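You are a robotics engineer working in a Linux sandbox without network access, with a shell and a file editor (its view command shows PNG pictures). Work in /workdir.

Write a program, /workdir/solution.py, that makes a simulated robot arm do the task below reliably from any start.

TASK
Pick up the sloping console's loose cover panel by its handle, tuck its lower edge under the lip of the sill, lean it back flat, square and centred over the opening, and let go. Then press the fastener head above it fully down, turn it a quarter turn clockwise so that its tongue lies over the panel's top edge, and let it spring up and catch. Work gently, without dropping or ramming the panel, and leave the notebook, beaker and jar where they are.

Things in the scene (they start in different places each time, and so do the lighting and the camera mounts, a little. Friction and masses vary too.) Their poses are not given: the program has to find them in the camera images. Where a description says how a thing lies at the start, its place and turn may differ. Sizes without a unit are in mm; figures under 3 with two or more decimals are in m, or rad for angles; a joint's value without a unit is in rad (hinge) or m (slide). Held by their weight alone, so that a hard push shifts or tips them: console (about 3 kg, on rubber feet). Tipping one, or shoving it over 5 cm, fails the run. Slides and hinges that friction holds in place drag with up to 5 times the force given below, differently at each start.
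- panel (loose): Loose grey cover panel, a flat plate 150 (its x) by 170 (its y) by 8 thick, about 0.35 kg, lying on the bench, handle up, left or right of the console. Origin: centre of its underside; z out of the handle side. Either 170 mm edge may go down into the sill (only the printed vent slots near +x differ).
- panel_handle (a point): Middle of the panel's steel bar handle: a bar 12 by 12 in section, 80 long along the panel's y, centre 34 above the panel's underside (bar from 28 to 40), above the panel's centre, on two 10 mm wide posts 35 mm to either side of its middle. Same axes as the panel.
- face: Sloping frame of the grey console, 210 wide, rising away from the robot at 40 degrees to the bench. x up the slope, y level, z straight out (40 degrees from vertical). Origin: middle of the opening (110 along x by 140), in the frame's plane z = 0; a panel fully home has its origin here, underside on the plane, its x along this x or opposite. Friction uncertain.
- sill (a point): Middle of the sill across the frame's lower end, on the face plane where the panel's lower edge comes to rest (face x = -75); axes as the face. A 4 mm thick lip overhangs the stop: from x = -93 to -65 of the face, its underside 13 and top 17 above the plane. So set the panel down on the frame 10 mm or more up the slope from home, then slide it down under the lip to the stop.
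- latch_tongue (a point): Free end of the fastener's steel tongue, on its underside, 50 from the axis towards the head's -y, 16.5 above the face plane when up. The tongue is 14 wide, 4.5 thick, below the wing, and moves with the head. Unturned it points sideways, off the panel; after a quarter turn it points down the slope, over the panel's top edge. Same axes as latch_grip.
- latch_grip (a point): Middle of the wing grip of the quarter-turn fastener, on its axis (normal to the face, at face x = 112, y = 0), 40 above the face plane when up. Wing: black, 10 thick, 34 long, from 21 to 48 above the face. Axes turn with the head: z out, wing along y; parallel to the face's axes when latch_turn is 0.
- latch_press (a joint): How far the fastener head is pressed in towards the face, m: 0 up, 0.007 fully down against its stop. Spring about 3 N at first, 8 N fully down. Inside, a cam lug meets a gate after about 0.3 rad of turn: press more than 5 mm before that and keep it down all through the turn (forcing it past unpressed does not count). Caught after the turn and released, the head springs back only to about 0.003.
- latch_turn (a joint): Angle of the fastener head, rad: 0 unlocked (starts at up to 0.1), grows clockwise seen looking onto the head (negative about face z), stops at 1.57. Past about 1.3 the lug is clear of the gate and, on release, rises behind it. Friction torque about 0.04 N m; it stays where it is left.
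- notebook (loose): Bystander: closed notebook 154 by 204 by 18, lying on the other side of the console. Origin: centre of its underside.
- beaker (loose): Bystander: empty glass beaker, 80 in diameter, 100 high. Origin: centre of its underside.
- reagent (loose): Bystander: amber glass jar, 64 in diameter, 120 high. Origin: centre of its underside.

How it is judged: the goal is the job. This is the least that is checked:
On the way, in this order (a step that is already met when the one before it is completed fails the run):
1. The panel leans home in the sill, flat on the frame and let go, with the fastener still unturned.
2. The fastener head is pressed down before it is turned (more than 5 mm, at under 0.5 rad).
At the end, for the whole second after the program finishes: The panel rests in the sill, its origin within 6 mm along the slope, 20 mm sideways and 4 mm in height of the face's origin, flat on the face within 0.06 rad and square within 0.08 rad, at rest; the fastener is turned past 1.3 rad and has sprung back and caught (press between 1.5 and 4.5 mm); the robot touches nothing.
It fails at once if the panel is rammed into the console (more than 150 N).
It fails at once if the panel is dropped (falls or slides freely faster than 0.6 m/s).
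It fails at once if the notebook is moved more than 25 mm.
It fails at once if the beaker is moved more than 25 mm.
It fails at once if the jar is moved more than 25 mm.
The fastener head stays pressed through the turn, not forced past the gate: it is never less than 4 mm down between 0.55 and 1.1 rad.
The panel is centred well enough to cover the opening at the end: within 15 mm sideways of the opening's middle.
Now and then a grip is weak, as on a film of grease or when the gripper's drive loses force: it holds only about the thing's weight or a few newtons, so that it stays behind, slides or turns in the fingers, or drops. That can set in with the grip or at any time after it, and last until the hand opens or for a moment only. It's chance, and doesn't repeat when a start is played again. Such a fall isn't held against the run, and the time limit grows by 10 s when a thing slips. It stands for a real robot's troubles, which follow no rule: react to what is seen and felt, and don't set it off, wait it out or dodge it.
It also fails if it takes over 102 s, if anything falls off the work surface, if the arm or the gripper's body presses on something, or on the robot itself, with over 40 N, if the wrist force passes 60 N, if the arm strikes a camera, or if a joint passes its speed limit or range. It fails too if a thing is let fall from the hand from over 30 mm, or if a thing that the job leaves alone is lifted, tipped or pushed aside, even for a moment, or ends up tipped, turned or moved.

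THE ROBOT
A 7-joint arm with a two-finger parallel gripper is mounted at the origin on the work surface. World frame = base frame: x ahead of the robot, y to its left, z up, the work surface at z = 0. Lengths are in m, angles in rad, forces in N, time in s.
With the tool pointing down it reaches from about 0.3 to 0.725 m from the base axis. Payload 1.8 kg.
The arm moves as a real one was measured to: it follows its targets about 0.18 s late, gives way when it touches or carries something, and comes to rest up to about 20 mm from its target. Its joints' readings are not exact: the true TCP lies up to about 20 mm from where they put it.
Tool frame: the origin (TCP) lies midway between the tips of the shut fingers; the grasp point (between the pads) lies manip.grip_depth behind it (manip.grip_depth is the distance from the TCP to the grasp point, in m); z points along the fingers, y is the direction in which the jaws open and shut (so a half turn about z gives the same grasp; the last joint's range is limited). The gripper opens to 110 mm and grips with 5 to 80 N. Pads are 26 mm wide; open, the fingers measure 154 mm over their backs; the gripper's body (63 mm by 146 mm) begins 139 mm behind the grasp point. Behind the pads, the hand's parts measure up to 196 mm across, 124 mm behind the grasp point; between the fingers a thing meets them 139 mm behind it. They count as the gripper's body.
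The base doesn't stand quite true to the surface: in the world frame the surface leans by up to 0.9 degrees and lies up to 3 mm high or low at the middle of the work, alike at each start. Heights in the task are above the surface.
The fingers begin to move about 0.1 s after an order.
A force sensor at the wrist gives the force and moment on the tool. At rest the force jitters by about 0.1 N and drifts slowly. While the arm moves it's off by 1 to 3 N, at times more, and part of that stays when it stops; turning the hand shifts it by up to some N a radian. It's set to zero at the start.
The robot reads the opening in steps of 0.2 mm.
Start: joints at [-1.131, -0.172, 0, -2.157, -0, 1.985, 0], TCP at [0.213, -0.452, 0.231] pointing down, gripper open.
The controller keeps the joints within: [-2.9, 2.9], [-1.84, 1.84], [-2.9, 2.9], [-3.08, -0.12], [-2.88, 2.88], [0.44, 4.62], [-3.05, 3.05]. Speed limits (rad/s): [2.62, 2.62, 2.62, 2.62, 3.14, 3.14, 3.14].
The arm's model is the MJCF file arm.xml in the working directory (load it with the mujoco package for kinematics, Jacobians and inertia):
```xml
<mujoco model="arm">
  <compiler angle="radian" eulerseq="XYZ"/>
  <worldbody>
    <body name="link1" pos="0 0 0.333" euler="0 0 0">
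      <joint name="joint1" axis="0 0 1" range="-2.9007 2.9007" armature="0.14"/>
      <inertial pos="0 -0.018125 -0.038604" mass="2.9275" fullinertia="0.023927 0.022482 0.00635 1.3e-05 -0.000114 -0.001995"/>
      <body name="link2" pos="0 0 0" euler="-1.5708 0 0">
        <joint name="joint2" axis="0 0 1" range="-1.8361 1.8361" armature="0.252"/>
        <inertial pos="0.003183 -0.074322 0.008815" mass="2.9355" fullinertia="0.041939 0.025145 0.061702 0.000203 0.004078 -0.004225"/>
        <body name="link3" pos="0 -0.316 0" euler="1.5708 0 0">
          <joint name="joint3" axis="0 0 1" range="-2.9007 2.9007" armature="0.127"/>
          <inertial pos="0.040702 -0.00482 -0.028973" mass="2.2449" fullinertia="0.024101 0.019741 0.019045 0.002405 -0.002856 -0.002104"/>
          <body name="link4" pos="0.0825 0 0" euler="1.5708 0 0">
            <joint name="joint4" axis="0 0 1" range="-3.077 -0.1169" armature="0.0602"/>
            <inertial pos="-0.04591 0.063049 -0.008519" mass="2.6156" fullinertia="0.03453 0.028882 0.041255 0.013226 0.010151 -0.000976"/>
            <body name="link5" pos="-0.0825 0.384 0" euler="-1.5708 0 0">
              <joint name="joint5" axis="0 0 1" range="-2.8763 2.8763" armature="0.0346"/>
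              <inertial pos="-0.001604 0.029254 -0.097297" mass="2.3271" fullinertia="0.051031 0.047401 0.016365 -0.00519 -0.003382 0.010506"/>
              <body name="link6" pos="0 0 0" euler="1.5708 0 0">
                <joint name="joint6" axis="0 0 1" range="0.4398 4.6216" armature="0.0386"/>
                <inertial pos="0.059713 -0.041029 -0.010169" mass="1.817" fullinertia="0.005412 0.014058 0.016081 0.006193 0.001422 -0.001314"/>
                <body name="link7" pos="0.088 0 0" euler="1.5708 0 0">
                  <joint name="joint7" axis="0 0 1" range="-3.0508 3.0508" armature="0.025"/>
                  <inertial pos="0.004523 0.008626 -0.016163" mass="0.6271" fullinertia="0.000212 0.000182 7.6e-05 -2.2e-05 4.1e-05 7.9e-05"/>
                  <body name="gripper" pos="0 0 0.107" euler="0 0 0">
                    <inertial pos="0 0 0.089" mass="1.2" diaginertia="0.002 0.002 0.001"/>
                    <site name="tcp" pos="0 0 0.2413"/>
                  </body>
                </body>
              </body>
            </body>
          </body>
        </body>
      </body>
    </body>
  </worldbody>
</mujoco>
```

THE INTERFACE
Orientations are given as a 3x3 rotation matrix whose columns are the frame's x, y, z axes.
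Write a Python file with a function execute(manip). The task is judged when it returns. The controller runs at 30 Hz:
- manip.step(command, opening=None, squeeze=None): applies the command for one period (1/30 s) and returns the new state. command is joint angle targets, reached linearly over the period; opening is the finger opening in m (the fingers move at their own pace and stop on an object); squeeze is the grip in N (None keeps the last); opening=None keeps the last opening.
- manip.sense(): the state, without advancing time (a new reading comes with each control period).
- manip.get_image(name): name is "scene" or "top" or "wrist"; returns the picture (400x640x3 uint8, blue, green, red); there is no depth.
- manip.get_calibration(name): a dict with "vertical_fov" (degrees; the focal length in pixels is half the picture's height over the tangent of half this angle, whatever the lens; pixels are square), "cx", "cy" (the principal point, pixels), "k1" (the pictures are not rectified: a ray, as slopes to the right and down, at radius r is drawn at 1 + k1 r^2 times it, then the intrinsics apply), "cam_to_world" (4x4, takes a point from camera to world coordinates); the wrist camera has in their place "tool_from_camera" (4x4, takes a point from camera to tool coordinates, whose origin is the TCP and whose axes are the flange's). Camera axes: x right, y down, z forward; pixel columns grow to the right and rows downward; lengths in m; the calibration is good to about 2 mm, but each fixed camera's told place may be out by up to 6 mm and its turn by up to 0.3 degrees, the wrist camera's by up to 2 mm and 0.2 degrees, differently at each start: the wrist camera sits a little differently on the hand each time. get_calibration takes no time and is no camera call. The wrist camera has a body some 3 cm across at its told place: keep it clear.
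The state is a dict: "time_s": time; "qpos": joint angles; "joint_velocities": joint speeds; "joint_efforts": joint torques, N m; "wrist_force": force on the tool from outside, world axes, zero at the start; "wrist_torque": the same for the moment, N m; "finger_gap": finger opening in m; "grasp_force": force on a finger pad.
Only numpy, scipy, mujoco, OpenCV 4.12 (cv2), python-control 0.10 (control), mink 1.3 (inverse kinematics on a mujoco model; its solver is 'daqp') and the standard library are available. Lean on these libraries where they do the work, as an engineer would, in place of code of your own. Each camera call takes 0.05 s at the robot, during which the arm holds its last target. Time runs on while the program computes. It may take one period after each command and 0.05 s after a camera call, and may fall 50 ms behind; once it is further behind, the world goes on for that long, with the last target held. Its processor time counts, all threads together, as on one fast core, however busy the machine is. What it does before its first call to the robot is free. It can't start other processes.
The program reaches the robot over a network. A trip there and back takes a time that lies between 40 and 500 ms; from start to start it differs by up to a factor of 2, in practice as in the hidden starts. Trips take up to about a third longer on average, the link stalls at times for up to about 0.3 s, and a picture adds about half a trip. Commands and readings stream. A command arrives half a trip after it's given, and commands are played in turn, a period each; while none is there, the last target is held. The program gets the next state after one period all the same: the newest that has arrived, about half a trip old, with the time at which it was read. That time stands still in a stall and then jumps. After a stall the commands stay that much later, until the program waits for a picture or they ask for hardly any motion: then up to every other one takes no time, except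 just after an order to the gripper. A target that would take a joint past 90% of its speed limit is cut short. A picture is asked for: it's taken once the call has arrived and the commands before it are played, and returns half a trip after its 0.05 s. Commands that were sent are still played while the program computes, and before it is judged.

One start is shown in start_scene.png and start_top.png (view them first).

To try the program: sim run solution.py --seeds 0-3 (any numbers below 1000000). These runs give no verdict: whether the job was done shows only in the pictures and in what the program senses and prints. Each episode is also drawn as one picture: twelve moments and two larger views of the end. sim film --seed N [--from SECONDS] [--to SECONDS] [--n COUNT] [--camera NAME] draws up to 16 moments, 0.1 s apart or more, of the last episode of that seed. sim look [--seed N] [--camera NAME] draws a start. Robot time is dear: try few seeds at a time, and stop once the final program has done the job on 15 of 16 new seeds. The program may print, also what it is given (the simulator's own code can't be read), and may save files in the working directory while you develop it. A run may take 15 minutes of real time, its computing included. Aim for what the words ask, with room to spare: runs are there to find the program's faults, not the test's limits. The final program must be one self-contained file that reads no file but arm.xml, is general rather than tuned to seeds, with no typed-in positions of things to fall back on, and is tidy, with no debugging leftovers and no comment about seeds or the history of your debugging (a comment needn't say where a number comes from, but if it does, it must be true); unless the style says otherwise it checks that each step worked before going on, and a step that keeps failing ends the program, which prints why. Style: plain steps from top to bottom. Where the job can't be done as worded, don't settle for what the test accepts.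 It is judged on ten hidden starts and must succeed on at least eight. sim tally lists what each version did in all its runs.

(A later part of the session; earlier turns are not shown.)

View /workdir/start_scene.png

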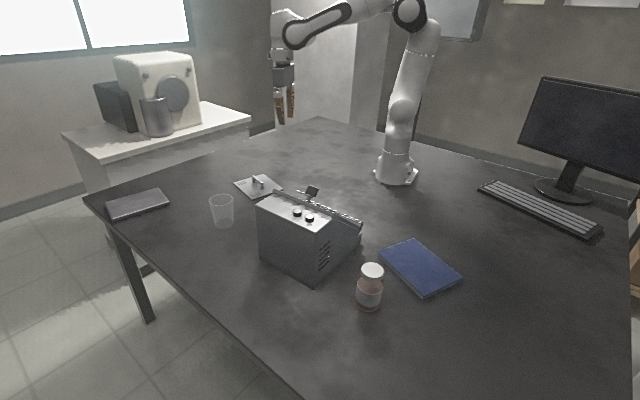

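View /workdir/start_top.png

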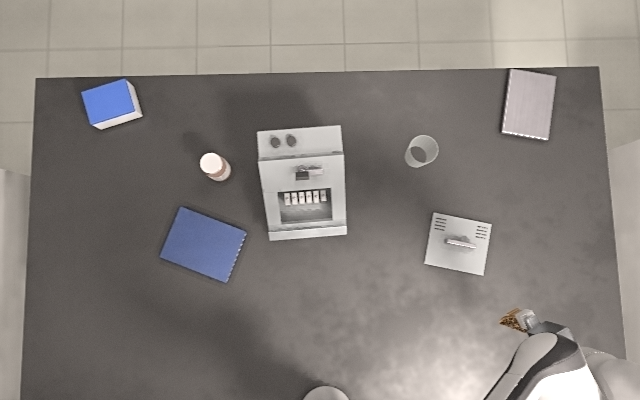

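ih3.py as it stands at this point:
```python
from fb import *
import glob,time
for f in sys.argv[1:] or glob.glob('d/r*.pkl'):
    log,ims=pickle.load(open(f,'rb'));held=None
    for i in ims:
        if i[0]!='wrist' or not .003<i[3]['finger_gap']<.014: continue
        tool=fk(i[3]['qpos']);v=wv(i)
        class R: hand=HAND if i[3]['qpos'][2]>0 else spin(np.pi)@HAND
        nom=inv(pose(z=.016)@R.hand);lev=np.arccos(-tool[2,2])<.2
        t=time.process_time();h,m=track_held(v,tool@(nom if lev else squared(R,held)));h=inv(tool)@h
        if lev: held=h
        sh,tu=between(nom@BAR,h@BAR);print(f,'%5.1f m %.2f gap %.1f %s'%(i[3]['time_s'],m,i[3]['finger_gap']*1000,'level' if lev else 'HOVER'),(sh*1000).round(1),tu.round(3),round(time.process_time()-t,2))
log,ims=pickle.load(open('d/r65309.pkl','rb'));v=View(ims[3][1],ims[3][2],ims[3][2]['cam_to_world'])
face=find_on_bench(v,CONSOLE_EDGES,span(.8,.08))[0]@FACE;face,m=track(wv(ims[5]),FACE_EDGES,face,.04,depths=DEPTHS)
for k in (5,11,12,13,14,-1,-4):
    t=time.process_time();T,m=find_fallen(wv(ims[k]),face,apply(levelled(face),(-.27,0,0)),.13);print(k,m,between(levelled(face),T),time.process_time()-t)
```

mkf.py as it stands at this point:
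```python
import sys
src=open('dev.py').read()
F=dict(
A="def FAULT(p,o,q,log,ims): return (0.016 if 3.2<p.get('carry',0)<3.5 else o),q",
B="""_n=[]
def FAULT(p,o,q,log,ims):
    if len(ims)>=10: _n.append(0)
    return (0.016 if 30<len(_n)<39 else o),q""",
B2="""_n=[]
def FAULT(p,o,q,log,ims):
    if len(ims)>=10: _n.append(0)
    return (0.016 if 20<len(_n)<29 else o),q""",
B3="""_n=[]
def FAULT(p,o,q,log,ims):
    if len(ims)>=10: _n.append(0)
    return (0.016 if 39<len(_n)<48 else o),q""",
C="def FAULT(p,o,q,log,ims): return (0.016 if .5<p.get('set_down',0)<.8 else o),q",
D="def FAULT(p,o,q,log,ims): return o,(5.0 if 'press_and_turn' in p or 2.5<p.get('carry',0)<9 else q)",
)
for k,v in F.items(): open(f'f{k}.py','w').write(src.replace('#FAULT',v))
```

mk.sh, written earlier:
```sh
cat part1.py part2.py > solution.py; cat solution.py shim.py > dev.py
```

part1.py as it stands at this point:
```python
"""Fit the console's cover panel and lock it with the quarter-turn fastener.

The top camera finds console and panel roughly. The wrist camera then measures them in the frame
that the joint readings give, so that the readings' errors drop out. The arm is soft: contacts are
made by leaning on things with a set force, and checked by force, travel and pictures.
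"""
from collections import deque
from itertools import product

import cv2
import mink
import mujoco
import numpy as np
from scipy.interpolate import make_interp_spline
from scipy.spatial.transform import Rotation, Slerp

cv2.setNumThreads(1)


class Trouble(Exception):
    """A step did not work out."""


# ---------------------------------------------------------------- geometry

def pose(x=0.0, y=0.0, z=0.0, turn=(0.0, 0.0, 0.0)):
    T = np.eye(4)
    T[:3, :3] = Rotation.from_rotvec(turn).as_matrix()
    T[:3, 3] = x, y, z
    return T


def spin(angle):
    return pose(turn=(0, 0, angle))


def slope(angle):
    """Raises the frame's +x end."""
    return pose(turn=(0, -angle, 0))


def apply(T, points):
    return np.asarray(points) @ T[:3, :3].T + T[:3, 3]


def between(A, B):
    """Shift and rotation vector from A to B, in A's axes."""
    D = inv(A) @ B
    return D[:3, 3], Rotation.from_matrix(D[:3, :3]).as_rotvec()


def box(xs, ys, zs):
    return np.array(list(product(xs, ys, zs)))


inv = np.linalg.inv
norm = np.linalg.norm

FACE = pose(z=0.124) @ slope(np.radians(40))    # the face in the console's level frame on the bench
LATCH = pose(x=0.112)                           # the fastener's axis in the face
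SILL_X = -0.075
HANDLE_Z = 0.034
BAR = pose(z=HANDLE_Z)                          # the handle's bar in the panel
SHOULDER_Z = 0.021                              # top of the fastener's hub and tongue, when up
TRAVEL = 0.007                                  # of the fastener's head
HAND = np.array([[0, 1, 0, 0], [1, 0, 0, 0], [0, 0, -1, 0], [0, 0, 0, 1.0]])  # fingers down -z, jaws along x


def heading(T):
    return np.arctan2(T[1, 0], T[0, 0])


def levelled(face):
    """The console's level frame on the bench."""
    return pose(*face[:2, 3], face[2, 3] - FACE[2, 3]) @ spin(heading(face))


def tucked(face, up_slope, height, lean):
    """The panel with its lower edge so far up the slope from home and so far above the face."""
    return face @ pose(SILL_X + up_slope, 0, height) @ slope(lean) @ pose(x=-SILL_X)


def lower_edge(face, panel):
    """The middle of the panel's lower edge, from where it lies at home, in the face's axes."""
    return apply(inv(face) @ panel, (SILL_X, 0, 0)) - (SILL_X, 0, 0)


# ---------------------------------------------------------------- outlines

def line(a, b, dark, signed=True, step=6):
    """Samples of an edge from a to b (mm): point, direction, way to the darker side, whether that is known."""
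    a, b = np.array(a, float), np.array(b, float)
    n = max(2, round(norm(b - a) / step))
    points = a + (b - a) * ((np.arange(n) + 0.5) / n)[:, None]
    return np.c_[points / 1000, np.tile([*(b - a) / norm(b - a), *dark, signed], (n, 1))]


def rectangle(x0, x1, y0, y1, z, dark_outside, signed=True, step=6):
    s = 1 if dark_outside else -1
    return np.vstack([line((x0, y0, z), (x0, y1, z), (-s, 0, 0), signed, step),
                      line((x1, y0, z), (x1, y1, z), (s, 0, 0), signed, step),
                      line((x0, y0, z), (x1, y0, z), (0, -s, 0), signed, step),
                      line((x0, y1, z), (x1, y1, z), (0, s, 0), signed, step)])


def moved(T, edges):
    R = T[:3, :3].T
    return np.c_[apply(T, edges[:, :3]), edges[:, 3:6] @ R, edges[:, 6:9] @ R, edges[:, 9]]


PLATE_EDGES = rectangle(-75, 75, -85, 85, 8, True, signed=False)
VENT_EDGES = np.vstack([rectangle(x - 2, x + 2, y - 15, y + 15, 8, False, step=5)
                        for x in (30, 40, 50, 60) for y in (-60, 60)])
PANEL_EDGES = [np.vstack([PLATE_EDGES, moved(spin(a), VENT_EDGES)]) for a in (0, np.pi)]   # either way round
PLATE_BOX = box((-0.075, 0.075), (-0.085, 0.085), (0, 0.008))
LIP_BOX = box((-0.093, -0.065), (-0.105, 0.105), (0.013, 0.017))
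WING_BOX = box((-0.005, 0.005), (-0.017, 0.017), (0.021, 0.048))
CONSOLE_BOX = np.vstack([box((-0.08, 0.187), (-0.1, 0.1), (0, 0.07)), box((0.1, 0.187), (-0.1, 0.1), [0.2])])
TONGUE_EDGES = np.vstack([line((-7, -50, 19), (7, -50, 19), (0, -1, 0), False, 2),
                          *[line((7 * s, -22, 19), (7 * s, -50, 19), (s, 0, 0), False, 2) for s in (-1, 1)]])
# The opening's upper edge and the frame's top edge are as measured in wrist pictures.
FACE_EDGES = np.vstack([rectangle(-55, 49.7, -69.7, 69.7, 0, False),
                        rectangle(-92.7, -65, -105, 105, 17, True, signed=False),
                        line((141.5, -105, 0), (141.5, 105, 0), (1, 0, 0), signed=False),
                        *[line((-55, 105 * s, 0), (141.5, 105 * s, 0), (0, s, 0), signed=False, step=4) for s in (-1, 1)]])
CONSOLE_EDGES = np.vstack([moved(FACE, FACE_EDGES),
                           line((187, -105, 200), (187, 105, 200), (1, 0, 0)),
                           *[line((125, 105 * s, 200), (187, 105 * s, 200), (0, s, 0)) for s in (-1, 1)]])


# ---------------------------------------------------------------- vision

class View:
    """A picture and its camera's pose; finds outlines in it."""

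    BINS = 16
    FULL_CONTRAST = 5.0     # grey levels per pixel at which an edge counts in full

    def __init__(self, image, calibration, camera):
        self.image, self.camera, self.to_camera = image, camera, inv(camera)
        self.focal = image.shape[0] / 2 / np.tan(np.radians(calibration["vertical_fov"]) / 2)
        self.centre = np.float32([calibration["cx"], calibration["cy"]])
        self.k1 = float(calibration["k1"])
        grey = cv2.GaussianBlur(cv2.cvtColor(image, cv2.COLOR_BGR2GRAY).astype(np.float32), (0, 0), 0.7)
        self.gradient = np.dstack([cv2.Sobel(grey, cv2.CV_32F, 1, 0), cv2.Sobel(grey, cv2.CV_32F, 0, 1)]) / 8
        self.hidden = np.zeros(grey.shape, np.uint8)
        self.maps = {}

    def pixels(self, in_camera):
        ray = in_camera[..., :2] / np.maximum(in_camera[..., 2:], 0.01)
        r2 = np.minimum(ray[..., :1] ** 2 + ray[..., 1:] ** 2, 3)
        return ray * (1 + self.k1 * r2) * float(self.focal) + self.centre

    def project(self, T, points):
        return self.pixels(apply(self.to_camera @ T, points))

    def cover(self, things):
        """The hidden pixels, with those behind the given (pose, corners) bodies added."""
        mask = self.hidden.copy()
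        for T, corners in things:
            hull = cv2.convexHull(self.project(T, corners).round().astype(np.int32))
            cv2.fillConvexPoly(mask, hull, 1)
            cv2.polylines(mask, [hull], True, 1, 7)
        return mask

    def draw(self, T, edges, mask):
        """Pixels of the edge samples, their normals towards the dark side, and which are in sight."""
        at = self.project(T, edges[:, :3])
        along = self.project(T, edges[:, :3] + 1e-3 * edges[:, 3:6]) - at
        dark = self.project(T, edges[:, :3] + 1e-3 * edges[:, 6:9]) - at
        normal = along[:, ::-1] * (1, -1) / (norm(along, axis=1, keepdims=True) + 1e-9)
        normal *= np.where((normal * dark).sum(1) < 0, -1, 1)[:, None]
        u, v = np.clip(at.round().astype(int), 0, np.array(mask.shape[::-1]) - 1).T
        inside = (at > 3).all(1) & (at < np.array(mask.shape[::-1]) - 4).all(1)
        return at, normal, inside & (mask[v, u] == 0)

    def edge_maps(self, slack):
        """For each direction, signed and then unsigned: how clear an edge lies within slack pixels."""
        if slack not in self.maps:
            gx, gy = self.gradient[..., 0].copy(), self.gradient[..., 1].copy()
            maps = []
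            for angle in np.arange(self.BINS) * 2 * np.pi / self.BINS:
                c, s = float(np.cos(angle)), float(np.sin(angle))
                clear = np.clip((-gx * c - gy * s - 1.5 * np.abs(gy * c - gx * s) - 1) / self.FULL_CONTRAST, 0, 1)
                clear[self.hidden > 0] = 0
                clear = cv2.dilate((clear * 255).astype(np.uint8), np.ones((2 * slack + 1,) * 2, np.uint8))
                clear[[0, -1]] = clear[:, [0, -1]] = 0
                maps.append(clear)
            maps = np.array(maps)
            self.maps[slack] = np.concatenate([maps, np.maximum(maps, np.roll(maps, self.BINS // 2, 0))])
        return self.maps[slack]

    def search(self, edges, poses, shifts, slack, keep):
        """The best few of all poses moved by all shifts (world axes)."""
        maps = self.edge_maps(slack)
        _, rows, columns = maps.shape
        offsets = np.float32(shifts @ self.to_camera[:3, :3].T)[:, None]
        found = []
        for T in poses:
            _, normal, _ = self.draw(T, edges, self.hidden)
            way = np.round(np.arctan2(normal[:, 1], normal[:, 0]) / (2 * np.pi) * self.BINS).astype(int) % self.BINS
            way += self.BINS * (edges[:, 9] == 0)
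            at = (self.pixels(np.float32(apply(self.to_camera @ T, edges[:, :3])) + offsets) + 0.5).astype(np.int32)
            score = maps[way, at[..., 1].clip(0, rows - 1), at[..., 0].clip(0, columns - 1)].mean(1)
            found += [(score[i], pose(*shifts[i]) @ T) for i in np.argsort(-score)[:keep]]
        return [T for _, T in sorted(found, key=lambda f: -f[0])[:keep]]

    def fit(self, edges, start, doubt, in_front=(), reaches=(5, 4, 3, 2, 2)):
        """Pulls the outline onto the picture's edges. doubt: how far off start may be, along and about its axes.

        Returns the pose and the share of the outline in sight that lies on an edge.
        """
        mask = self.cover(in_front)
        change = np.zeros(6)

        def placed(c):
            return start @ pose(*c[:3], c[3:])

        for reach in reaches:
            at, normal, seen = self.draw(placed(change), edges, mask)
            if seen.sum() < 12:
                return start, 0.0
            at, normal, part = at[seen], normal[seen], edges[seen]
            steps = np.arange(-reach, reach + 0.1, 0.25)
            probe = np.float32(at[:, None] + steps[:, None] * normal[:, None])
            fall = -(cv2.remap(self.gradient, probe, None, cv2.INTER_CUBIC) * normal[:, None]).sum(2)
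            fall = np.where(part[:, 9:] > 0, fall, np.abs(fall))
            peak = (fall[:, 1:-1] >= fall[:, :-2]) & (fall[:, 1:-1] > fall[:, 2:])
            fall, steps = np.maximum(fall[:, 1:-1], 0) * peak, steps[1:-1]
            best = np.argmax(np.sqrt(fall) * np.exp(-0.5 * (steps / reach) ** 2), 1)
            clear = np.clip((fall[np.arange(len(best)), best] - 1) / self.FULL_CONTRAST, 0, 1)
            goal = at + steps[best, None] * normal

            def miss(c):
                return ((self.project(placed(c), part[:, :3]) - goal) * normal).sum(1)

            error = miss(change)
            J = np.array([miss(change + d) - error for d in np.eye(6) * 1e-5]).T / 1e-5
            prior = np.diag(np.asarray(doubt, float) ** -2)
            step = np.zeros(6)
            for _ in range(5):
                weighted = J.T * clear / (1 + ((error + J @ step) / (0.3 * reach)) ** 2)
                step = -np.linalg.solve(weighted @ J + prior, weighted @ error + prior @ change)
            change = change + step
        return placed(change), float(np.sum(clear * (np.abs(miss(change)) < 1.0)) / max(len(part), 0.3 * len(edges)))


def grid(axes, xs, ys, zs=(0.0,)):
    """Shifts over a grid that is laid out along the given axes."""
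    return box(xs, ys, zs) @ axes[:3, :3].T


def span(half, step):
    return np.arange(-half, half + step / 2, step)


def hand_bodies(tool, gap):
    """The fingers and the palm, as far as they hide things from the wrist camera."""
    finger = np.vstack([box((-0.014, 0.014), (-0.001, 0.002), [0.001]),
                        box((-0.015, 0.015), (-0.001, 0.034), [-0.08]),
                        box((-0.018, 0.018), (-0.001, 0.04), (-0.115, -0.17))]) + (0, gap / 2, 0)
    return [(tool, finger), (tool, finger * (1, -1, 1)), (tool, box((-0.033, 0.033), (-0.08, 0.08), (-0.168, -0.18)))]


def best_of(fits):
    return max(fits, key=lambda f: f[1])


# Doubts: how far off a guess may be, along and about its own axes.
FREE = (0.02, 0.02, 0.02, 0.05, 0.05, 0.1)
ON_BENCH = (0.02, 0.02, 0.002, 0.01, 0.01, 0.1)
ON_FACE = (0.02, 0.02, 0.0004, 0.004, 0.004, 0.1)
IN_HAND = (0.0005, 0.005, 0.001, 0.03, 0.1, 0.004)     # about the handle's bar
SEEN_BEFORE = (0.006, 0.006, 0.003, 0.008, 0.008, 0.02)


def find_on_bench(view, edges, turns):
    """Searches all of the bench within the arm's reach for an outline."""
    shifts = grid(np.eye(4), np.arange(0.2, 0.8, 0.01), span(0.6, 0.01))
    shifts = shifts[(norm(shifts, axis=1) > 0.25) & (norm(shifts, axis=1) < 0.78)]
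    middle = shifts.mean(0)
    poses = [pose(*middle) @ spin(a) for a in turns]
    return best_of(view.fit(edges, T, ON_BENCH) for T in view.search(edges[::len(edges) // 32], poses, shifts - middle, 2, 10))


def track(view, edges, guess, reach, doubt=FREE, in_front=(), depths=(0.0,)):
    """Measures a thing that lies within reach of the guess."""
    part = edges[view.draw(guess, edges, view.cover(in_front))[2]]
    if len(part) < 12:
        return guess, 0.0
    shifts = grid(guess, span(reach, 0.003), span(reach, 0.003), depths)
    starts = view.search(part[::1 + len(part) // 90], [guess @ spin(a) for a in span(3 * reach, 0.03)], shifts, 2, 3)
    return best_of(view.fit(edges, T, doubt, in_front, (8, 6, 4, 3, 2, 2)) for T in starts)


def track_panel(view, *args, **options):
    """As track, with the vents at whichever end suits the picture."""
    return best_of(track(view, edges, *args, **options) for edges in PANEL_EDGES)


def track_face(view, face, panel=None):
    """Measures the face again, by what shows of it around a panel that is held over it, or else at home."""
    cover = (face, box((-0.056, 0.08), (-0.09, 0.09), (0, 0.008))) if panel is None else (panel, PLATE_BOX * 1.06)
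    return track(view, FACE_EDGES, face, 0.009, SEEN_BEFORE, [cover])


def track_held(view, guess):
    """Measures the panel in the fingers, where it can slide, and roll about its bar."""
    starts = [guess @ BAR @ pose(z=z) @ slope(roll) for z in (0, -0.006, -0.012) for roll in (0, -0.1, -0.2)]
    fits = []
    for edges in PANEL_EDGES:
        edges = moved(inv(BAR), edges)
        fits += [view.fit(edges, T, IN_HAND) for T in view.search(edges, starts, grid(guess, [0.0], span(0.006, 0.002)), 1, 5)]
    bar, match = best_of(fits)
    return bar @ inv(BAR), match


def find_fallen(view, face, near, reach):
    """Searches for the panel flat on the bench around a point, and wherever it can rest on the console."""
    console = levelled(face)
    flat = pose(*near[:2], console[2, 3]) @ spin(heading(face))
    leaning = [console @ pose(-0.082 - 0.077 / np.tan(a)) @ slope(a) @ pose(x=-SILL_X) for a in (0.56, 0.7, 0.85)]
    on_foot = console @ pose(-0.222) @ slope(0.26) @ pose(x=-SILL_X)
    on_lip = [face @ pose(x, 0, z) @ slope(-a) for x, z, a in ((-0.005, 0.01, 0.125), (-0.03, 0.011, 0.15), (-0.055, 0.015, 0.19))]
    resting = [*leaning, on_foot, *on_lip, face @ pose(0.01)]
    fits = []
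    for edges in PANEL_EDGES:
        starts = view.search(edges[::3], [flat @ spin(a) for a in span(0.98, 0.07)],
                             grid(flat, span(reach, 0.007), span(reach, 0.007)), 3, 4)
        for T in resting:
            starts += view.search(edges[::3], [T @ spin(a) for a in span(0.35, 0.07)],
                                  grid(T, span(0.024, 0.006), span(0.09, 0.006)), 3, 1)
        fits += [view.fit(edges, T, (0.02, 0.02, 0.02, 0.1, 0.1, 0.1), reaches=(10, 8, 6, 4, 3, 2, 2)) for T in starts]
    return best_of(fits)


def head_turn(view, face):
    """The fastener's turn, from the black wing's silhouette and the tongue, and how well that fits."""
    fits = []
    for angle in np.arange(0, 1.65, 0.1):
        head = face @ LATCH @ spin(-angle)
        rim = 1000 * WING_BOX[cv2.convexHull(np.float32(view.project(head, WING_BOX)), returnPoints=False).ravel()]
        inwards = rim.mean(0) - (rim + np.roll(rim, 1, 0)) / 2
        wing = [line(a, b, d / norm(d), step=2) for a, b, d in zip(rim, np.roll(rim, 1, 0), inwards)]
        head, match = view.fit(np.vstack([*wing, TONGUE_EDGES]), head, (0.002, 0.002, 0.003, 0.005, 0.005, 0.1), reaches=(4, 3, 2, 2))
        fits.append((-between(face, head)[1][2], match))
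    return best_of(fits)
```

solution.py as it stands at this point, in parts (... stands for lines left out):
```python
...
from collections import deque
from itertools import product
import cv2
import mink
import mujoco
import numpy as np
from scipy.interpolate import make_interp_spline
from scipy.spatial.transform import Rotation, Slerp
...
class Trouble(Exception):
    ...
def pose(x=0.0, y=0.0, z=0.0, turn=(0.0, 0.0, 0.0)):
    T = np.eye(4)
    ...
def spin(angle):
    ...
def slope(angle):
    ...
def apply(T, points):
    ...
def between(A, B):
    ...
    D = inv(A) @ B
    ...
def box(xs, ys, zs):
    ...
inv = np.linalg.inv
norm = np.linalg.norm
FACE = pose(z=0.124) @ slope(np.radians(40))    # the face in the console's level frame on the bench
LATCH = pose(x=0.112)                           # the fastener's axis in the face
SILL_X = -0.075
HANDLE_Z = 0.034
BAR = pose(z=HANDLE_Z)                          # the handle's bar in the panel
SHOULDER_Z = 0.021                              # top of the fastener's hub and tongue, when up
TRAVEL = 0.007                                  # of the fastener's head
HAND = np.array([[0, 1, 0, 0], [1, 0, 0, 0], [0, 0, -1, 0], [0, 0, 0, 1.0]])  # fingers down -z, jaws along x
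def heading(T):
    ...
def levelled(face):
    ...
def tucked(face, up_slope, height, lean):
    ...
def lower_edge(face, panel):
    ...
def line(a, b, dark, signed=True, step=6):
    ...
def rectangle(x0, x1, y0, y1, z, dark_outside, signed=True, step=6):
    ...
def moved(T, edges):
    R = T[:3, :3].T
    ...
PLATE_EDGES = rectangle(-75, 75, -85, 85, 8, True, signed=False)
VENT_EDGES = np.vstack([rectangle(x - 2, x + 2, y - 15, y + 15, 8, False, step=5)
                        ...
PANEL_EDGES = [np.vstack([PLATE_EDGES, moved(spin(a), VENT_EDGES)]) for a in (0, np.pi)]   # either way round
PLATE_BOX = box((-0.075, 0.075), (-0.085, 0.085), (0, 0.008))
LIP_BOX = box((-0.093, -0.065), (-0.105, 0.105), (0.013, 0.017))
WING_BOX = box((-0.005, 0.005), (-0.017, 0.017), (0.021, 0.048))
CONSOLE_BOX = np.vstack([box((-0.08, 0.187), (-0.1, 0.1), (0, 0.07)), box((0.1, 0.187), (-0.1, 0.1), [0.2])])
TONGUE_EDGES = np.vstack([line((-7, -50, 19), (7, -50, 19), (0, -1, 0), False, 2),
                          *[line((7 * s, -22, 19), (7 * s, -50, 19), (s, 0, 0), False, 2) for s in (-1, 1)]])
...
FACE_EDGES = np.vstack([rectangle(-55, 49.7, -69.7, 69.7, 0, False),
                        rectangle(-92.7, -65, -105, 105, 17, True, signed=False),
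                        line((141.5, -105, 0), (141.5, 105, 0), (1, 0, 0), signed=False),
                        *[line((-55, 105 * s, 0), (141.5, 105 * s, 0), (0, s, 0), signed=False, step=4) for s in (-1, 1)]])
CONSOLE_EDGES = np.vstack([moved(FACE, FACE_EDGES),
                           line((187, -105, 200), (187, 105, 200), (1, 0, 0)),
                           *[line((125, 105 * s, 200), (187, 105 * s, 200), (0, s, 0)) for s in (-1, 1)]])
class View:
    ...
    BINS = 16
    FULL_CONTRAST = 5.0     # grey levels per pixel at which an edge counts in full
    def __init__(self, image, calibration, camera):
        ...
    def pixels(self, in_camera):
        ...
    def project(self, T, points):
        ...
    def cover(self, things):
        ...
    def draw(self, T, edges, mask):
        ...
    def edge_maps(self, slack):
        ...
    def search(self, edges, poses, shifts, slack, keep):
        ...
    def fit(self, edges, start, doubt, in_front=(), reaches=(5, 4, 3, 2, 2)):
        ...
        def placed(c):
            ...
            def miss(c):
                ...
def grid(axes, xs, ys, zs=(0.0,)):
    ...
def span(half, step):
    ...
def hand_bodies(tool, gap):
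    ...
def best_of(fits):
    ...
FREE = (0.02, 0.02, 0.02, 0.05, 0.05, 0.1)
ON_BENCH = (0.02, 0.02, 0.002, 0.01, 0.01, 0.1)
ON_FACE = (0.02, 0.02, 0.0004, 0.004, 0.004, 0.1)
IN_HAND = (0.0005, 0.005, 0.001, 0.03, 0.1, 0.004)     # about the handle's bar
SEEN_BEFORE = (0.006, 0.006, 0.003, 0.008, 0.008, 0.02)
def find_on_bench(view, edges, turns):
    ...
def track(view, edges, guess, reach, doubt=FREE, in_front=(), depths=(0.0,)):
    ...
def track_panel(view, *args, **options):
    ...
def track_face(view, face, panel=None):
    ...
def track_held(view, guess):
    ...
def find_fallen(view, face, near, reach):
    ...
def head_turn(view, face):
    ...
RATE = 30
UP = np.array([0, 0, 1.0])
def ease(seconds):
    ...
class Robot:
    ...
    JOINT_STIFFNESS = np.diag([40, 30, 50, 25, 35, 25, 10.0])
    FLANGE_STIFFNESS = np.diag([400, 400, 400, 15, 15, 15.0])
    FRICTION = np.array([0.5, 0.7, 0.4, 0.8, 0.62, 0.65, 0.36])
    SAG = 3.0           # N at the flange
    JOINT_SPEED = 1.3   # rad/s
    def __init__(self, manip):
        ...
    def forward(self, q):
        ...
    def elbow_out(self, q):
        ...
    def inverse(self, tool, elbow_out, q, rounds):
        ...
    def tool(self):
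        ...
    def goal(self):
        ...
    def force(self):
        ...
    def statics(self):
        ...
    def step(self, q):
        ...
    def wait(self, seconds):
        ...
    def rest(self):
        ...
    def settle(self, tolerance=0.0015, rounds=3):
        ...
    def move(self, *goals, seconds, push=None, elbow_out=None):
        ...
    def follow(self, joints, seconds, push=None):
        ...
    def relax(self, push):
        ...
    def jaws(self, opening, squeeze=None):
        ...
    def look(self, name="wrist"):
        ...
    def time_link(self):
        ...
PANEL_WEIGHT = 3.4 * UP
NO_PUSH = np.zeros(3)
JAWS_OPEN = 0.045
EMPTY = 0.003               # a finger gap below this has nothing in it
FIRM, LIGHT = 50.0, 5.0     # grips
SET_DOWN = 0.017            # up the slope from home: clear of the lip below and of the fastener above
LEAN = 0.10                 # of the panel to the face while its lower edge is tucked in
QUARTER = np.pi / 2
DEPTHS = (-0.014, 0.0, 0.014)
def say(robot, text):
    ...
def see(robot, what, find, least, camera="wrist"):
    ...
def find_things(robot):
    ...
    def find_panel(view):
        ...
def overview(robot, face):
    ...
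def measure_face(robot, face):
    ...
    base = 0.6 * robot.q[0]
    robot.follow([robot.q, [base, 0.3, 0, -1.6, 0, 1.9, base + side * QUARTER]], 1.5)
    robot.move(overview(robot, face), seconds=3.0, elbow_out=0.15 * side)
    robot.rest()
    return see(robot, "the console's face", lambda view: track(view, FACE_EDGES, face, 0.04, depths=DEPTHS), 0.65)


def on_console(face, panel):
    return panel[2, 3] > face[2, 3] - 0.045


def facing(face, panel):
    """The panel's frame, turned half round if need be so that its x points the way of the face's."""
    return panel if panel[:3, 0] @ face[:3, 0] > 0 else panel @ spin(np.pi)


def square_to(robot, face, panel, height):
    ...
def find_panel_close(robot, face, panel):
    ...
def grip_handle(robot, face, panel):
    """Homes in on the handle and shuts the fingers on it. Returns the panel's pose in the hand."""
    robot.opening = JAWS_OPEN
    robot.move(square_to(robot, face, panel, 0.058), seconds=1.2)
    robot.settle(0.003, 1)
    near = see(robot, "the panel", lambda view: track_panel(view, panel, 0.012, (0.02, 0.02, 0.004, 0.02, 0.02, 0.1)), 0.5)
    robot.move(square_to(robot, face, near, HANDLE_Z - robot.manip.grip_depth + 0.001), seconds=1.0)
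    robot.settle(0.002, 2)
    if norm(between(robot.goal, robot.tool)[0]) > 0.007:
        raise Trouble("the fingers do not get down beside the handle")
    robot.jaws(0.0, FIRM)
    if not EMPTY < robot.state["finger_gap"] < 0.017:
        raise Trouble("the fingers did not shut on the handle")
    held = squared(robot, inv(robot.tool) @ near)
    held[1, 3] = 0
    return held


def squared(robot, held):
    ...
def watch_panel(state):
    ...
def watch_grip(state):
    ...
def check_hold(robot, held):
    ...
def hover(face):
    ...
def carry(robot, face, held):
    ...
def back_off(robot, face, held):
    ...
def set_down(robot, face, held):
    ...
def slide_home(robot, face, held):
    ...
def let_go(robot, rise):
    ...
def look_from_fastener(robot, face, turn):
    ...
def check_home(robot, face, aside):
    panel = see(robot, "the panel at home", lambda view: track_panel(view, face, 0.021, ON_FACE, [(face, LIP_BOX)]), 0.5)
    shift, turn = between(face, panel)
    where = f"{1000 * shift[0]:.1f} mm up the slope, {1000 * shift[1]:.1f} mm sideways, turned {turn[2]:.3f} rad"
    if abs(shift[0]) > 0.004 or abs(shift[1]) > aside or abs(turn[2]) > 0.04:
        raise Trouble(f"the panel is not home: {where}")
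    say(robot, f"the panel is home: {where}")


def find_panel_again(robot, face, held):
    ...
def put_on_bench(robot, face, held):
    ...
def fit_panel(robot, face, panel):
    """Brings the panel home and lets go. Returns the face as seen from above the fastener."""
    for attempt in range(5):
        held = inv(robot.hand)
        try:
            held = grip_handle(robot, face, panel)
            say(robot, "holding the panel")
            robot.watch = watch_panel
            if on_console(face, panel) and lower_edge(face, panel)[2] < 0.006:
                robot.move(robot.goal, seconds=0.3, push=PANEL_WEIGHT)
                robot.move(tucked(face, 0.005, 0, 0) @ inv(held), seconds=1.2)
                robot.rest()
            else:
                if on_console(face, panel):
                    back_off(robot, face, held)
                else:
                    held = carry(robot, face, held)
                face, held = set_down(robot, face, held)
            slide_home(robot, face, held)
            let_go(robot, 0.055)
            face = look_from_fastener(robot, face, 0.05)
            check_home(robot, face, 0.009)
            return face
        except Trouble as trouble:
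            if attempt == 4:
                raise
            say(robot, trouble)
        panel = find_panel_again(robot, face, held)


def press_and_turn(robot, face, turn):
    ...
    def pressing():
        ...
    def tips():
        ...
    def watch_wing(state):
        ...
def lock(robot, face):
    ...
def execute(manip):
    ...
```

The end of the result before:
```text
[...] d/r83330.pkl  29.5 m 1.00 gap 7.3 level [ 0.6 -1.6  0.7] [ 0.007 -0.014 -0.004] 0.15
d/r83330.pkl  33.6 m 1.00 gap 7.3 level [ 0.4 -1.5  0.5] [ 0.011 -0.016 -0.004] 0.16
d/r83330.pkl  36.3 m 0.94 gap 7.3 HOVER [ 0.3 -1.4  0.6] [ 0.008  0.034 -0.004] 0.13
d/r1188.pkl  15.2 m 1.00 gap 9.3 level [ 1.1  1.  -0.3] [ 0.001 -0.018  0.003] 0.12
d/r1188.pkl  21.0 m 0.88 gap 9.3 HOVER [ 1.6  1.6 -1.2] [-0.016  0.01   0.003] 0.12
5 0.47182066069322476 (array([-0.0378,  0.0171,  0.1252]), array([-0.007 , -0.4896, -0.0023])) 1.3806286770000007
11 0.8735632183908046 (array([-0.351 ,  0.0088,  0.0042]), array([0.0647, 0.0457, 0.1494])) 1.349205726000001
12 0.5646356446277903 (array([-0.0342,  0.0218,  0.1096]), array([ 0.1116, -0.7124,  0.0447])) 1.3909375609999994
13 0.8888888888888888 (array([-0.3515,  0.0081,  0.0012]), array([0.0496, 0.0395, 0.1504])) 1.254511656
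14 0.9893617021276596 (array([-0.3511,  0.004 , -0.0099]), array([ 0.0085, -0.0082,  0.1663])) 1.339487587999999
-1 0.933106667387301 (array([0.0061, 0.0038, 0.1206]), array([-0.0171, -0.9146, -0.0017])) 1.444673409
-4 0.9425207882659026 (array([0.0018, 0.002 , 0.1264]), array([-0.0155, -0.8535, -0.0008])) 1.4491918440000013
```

```bash
cd /workdir; python3 - <<'E'
def rep(a,b):
    global s
    assert a in s,a
    s=s.replace(a,b)
def sub(a,b,new):
    global s
    i=s.index(a);j=s.index(b,i) if b else len(s);s=s[:i]+new+s[j:]
s=open('part1.py').read()
sub("def track_held(","def head_turn(",'''def track_held(view, guess):
    """Measures the panel in the fingers, where it can roll about its bar or, if the picture is clear on that, slide."""
    fits = []
    for edges, slid in product(PANEL_EDGES, (0.0, 0.006, 0.012)):
        edges = moved(inv(BAR), edges)
        starts = [guess @ BAR @ pose(z=-slid) @ slope(-roll) for roll in np.arange(-0.05, 0.32, 0.05)]
        for start in view.search(edges, starts, grid(guess, [0.0], span(0.006, 0.002)), 1, 2):
            bar, match = view.fit(edges, start, IN_HAND)
            fits.append((bar @ inv(BAR), match - 5 * slid))
    return best_of(fits)


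def on_frame(face, panel):
    """Whether the panel lies flat on the face's frame."""
    return on_console(face, panel) and lower_edge(face, panel)[2] < 0.006 and panel[:3, 2] @ face[:3, 2] > 0.996


def track_lying(view, face, guess, reach):
    """Measures the panel, from close by, where it lies."""
    if on_frame(face, guess):
        return track_panel(view, guess, reach, ON_FACE, [(face, LIP_BOX)])
    return track_panel(view, guess, reach, LYING)


def find_fallen(view, face, near, reach):
    """Searches for the panel flat on the bench around a point, and wherever it can rest on the console."""
    console = levelled(face)
    flat = pose(*near[:2], console[2, 3]) @ spin(heading(face))
    against_lip = [console @ pose(-0.082 - 0.077 / np.tan(a)) @ slope(a) @ pose(x=-SILL_X) for a in (0.56, 0.7, 0.85)]
    on_foot = console @ pose(-0.222) @ slope(0.26) @ pose(x=-SILL_X)
    on_lip = [face @ pose(x, 0, z) @ slope(-a) for x, z, a in ((-0.005, 0.01, 0.125), (-0.03, 0.011, 0.15), (-0.055, 0.015, 0.19))]
    reaches = (10, 8, 6, 4, 3, 2, 2)
    fits = []
    for edges in PANEL_EDGES:
        def near_console(T):
            return view.search(edges[::3], [T @ spin(a) for a in span(0.28, 0.07)], grid(T, span(0.024, 0.006), span(0.06, 0.006)), 3, 2)

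        starts = view.search(edges[::3], [flat @ spin(a) for a in span(0.98, 0.07)], grid(flat, span(reach, 0.007), span(reach, 0.007)), 3, 4)
        starts += [start for T in (*against_lip, on_foot, *on_lip) for start in near_console(T)]
        fits += [view.fit(edges, T, LYING, reaches=reaches) for T in starts]
        for T in near_console(face):
            panel, match = view.fit(edges, T, ON_FACE, [(face, LIP_BOX)], reaches)
            fits.append((panel, match + 0.03))      # with fewer freedoms, a like match says more
    return best_of(fits)


''')
rep("ON_FACE = ","LYING = (0.02, 0.02, 0.005, 0.02, 0.02, 0.1)\nON_FACE = ")
rep("def lower_edge(",'''def on_console(face, panel):
    return panel[2, 3] > face[2, 3] - 0.045


def lower_edge(''')
open('part1.py','w').write(s)
s=open('part2.py').read()
sub("def on_console(","def facing(","")
rep("track_panel(view, panel, 0.012, (0.02, 0.02, 0.004, 0.02, 0.02, 0.1)), 0.5)","track_lying(view, face, panel, 0.012), 0.65)")
rep("if on_console(face, panel) and lower_edge(face, panel)[2] < 0.006:","if on_frame(face, panel):")
rep("track_panel(view, face, 0.021, ON_FACE, [(face, LIP_BOX)]), 0.5)","track_lying(view, face, face, 0.021), 0.65)")
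open('part2.py','w').write(s)
E
sh mk.sh; python3 ih3.py | grep -v level; python3 mkf.py; sim run dev.py --seeds 9-12
```

```text
d/r65309.pkl  23.9 m 0.84 gap 9.3 HOVER [-0.8  1.1  0.6] [-0.009  0.008  0.002] 0.14
d/r65309.pkl  52.0 m 0.84 gap 9.3 HOVER [-0.7  2.8 -0.5] [-0.003  0.001  0.003] 0.17
d/r14234.pkl  24.0 m 0.94 gap 9.3 HOVER [-0.   1.6  0.7] [ 0.004 -0.014 -0.001] 0.23
d/r65101.pkl  36.9 m 0.81 gap 7.0 HOVER [ 0.6 -1.4 -1.8] [-0.004  0.276 -0.001] 0.15
d/r65101.pkl  43.8 m 0.85 gap 7.1 HOVER [ 0.7 -1.5 -2.3] [-0.02   0.207 -0.001] 0.15
d/r65101.pkl  51.8 m 0.87 gap 7.1 HOVER [ 0.5 -1.2 -5.5] [0.053 0.187 0.001] 0.16
d/r50151.pkl  38.2 m 0.87 gap 7.3 HOVER [ 0.7  2.4 -0.7] [-0.005  0.037 -0.002] 0.18
d/r50151.pkl  44.6 m 0.94 gap 7.3 HOVER [ 0.8  2.4 -1. ] [-0.016  0.105 -0.002] 0.16
d/r50151.pkl  51.5 m 0.92 gap 7.3 HOVER [ 0.8  2.3 -1. ] [-0.011  0.105 -0.002] 0.16
d/r51583.pkl  24.7 m 0.90 gap 9.3 HOVER [ 0.2 -0.1  0.4] [0.003 0.006 0.004] 0.17
d/r10774.pkl  24.3 m 0.95 gap 9.3 HOVER [ 0.1 -0.2 -0.4] [-0.003  0.001 -0.001] 0.18
d/r83330.pkl  36.3 m 0.94 gap 7.3 HOVER [ 0.3 -1.4  0.5] [ 0.008  0.033 -0.004] 0.18
d/r1188.pkl  21.0 m 0.88 gap 9.3 HOVER [ 1.6  1.6 -1.2] [-0.016  0.01   0.003] 0.17
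5 0.655062117553508 (array([-0.0197,  0.0191,  0.1061]), array([-0.0226, -0.7272, -0.0008])) 1.2728144239999999
11 0.8850574712643678 (array([-0.3516,  0.008 , -0.002 ]), array([0.0079, 0.0057, 0.1589])) 1.2536415620000003
12 0.6036684497763766 (array([-0.0204,  0.0212,  0.1048]), array([-0.0206, -0.7249, -0.0091])) 1.5923382729999993
13 0.8888888888888888 (array([-0.3518,  0.0077, -0.0027]), array([0.0085, 0.0043, 0.1584])) 1.2207062020000006
14 1.0 (array([-0.3511,  0.0042, -0.0089]), array([0.0112, 0.0003, 0.1653])) 1.1912325040000002
-1 1.0154983658761443 (array([0.0002, 0.0037, 0.1242]), array([-0.0202, -0.7268, -0.0044])) 1.5643074110000015
-4 1.0207407407407407 (array([0.0006, 0.0018, 0.1245]), array([-0.0215, -0.7261, -0.0009])) 1.436777494000001
seed 9: ran (51.2 s, 3.08 s of it while the program computed)
  peaks (forces smoothed over 0.04 s; joint_speed as a share of its limit): {'wrist_N': 30.82, 'joint_speed': 0.5}
  printed:
           find_on_bench 0.94
           find_on_bench 1.0
           track_panel 1.0
           track_panel 1.0
     15.2 s  holding the panel
           track_held 1.0
       hold [-0.0001  0.0021 -0.0004] [-0.0081  0.0044  0.0019] 0.009321999999999999
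           track_held 1.0
       hold [-0.      0.      0.0004] [ 0.0021 -0.0028 -0.0004] 0.009321999999999999
           track_held 0.95
           track_face 0.95 [-0.0035  0.0038 -0.0018] [-0.002   0.0039 -0.0004]
       down [ 0.0154 -0.     -0.0025] [-3.521   0.1645 -0.7529] hold [-0.0002  0.0002  0.0001] [ 0.004   0.0042 -0.0008] 0.009321999999999999
       flat [ 0.0022  0.001  -0.0018] [ 2.4402 -1.6547 -1.255 ]
           track_face 0.98 [ 0.0034 -0.0045  0.0017] [ 0.0036 -0.003  -0.0001]
           track_panel 1.0
     35.5 s  the panel is home: -0.7 mm up the slope, 1.0 mm sideways, turned -0.002 rad
     44.7 s  the head is turned and has risen 2.7 mm
           track_face 0.95 [0.0001 0.0008 0.0003] [ 0.0006  0.0068 -0.0001]
           head_turn 0.68
     49.4 s  the fastener stands at 1.57 rad
           track_panel 0.98
     49.6 s  the panel is home: -0.9 mm up the slope, 0.7 mm sideways, turned -0.000 rad
     49.6 s  done
    LOG d/r96333.pkl
seed 10: ran (51.13 s, 2.69 s of it while the program computed)
  peaks (forces smoothed over 0.04 s; joint_speed as a share of its limit): {'wrist_N': 28.26, 'joint_speed': 0.5}
  printed:
           find_on_bench 1.0
           find_on_bench 1.0
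           track_panel 1.0
           track_panel 1.0
     15.7 s  holding the panel
           track_held 1.0
       hold [-0.0005  0.0014  0.0001] [0.004  0.0211 0.0019] 0.009321999999999999
           track_held 1.0
       hold [-0.0002 -0.0002  0.0002] [-0.0007 -0.0047  0.0002] 0.009321999999999999
           track_held 0.96
           track_face 0.88 [-0.0053  0.0028  0.0004] [0.0006 0.0052 0.0044]
       down [ 0.0149  0.0001 -0.002 ] [-1.7806 -0.9687  2.0918] hold [ 0.     -0.0007 -0.0008] [0.0054 0.004  0.0027] 0.009321999999999999
       flat [ 0.0027 -0.0005 -0.0009] [4.1067 1.3782 1.9861]
           track_face 0.95 [ 0.0057 -0.0037 -0.001 ] [-0.007  -0.0033 -0.0035]
           track_panel 1.0
     34.8 s  the panel is home: -0.8 mm up the slope, 1.0 mm sideways, turned -0.002 rad
     44.7 s  the head is turned and has risen 2.0 mm
           track_face 0.98 [-0.0011  0.0012  0.0007] [ 0.0051 -0.0015  0.0003]
           head_turn 0.8
     49.3 s  the fastener stands at 1.58 rad
           track_panel 0.98
     49.6 s  the panel is home: -0.2 mm up the slope, 0.9 mm sideways, turned 0.000 rad
     49.6 s  done
    LOG d/r43672.pkl
seed 11: ran (54.43 s, 3.1 s of it while the program computed)
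  peaks (forces smoothed over 0.04 s; joint_speed as a share of its limit): {'wrist_N': 25.96, 'joint_speed': 0.49}
  printed:
           find_on_bench 0.97
           find_on_bench 1.0
           track_panel 1.0
           track_panel 1.0
     17.1 s  holding the panel
           track_held 1.0
       hold [ 0.0005 -0.0004 -0.0004] [ 0.0134 -0.0116  0.0007] 0.009321999999999999
           track_held 0.99
       hold [0.0002 0.0001 0.0003] [-0.0034  0.0058 -0.0007] 0.009321999999999999
           track_held 0.96
           track_face 0.93 [-0.004   0.0027  0.0015] [0.002  0.0036 0.0023]
       down [ 0.0157 -0.0018 -0.0022] [-2.74   -0.1761  0.6759] hold [ 0.0001 -0.0003  0.    ] [-0.0031  0.0105  0.0014] 0.009321999999999999
       flat [ 0.0005 -0.0012 -0.0015] [2.5161 0.66   2.5603]
           track_face 0.98 [ 0.0035 -0.0035 -0.003 ] [-0.0017  0.0001 -0.0019]
           track_panel 0.99
     38.2 s  the panel is home: -0.6 mm up the slope, 0.7 mm sideways, turned -0.003 rad
     48.1 s  the head is turned and has risen 2.5 mm
           track_face 0.98 [-0.0002  0.0011  0.0015] [ 0.0002 -0.0025 -0.0001]
           head_turn 0.68
     52.7 s  the fastener stands at 1.58 rad
           track_panel 0.93
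     53.0 s  the panel is home: -0.2 mm up the slope, 0.6 mm sideways, turned -0.001 rad
     53.0 s  done
    LOG d/r57631.pkl
seed 12: ran (54.41 s, 2.81 s of it while the program computed)
  peaks (forces smoothed over 0.04 s; joint_speed as a share of its limit): {'wrist_N': 23.4, 'joint_speed': 0.49}
  printed:
           find_on_bench 0.92
           find_on_bench 1.0
           track_panel 1.0
           track_panel 0.98
     16.9 s  holding the panel
           track_held 1.0
       hold [-0.0001  0.0011 -0.0002] [ 0.0092  0.0079 -0.0006] 0.009321999999999999
           track_held 0.98
       hold [ 0.     -0.      0.0002] [-0.0041 -0.0028  0.0005] 0.009321999999999999
           track_held 0.89
           track_face 0.9 [-0.0053  0.0031 -0.0004] [ 0.0027 -0.0008  0.0051]
       down [ 0.0158 -0.0002 -0.0027] [-2.7893 -0.3051 -1.1005] hold [-0.0003 -0.001  -0.0027] [ 0.0298 -0.0073  0.0042] 0.009321999999999999
       flat [ 0.0017 -0.0024 -0.0021] [ 2.5745  1.4965 -0.7407]
           track_face 0.89 [ 0.0054 -0.0036 -0.0006] [-0.0025  0.0027 -0.0058]
           track_panel 0.99
     37.5 s  the panel is home: -0.7 mm up the slope, -1.0 mm sideways, turned 0.005 rad
     47.8 s  the head is turned and has risen 2.4 mm
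           track_face 0.93 [-0.0005  0.0007  0.0014] [-0.0007  0.0015  0.0023]
           head_turn 0.54
     52.7 s  the fastener stands at 1.59 rad
           track_panel 0.98
     53.0 s  the panel is home: -0.8 mm up the slope, -0.8 mm sideways, turned 0.000 rad
     53.0 s  done
    LOG d/r79524.pkl
seed 9 drawn, picture: /workdir/pics/film_16_9.png
seed 10 drawn, picture: /workdir/pics/film_16_10.png
seed 11 drawn, picture: /workdir/pics/film_16_11.png
seed 12 drawn, picture: /workdir/pics/film_16_12.png
4 run
```

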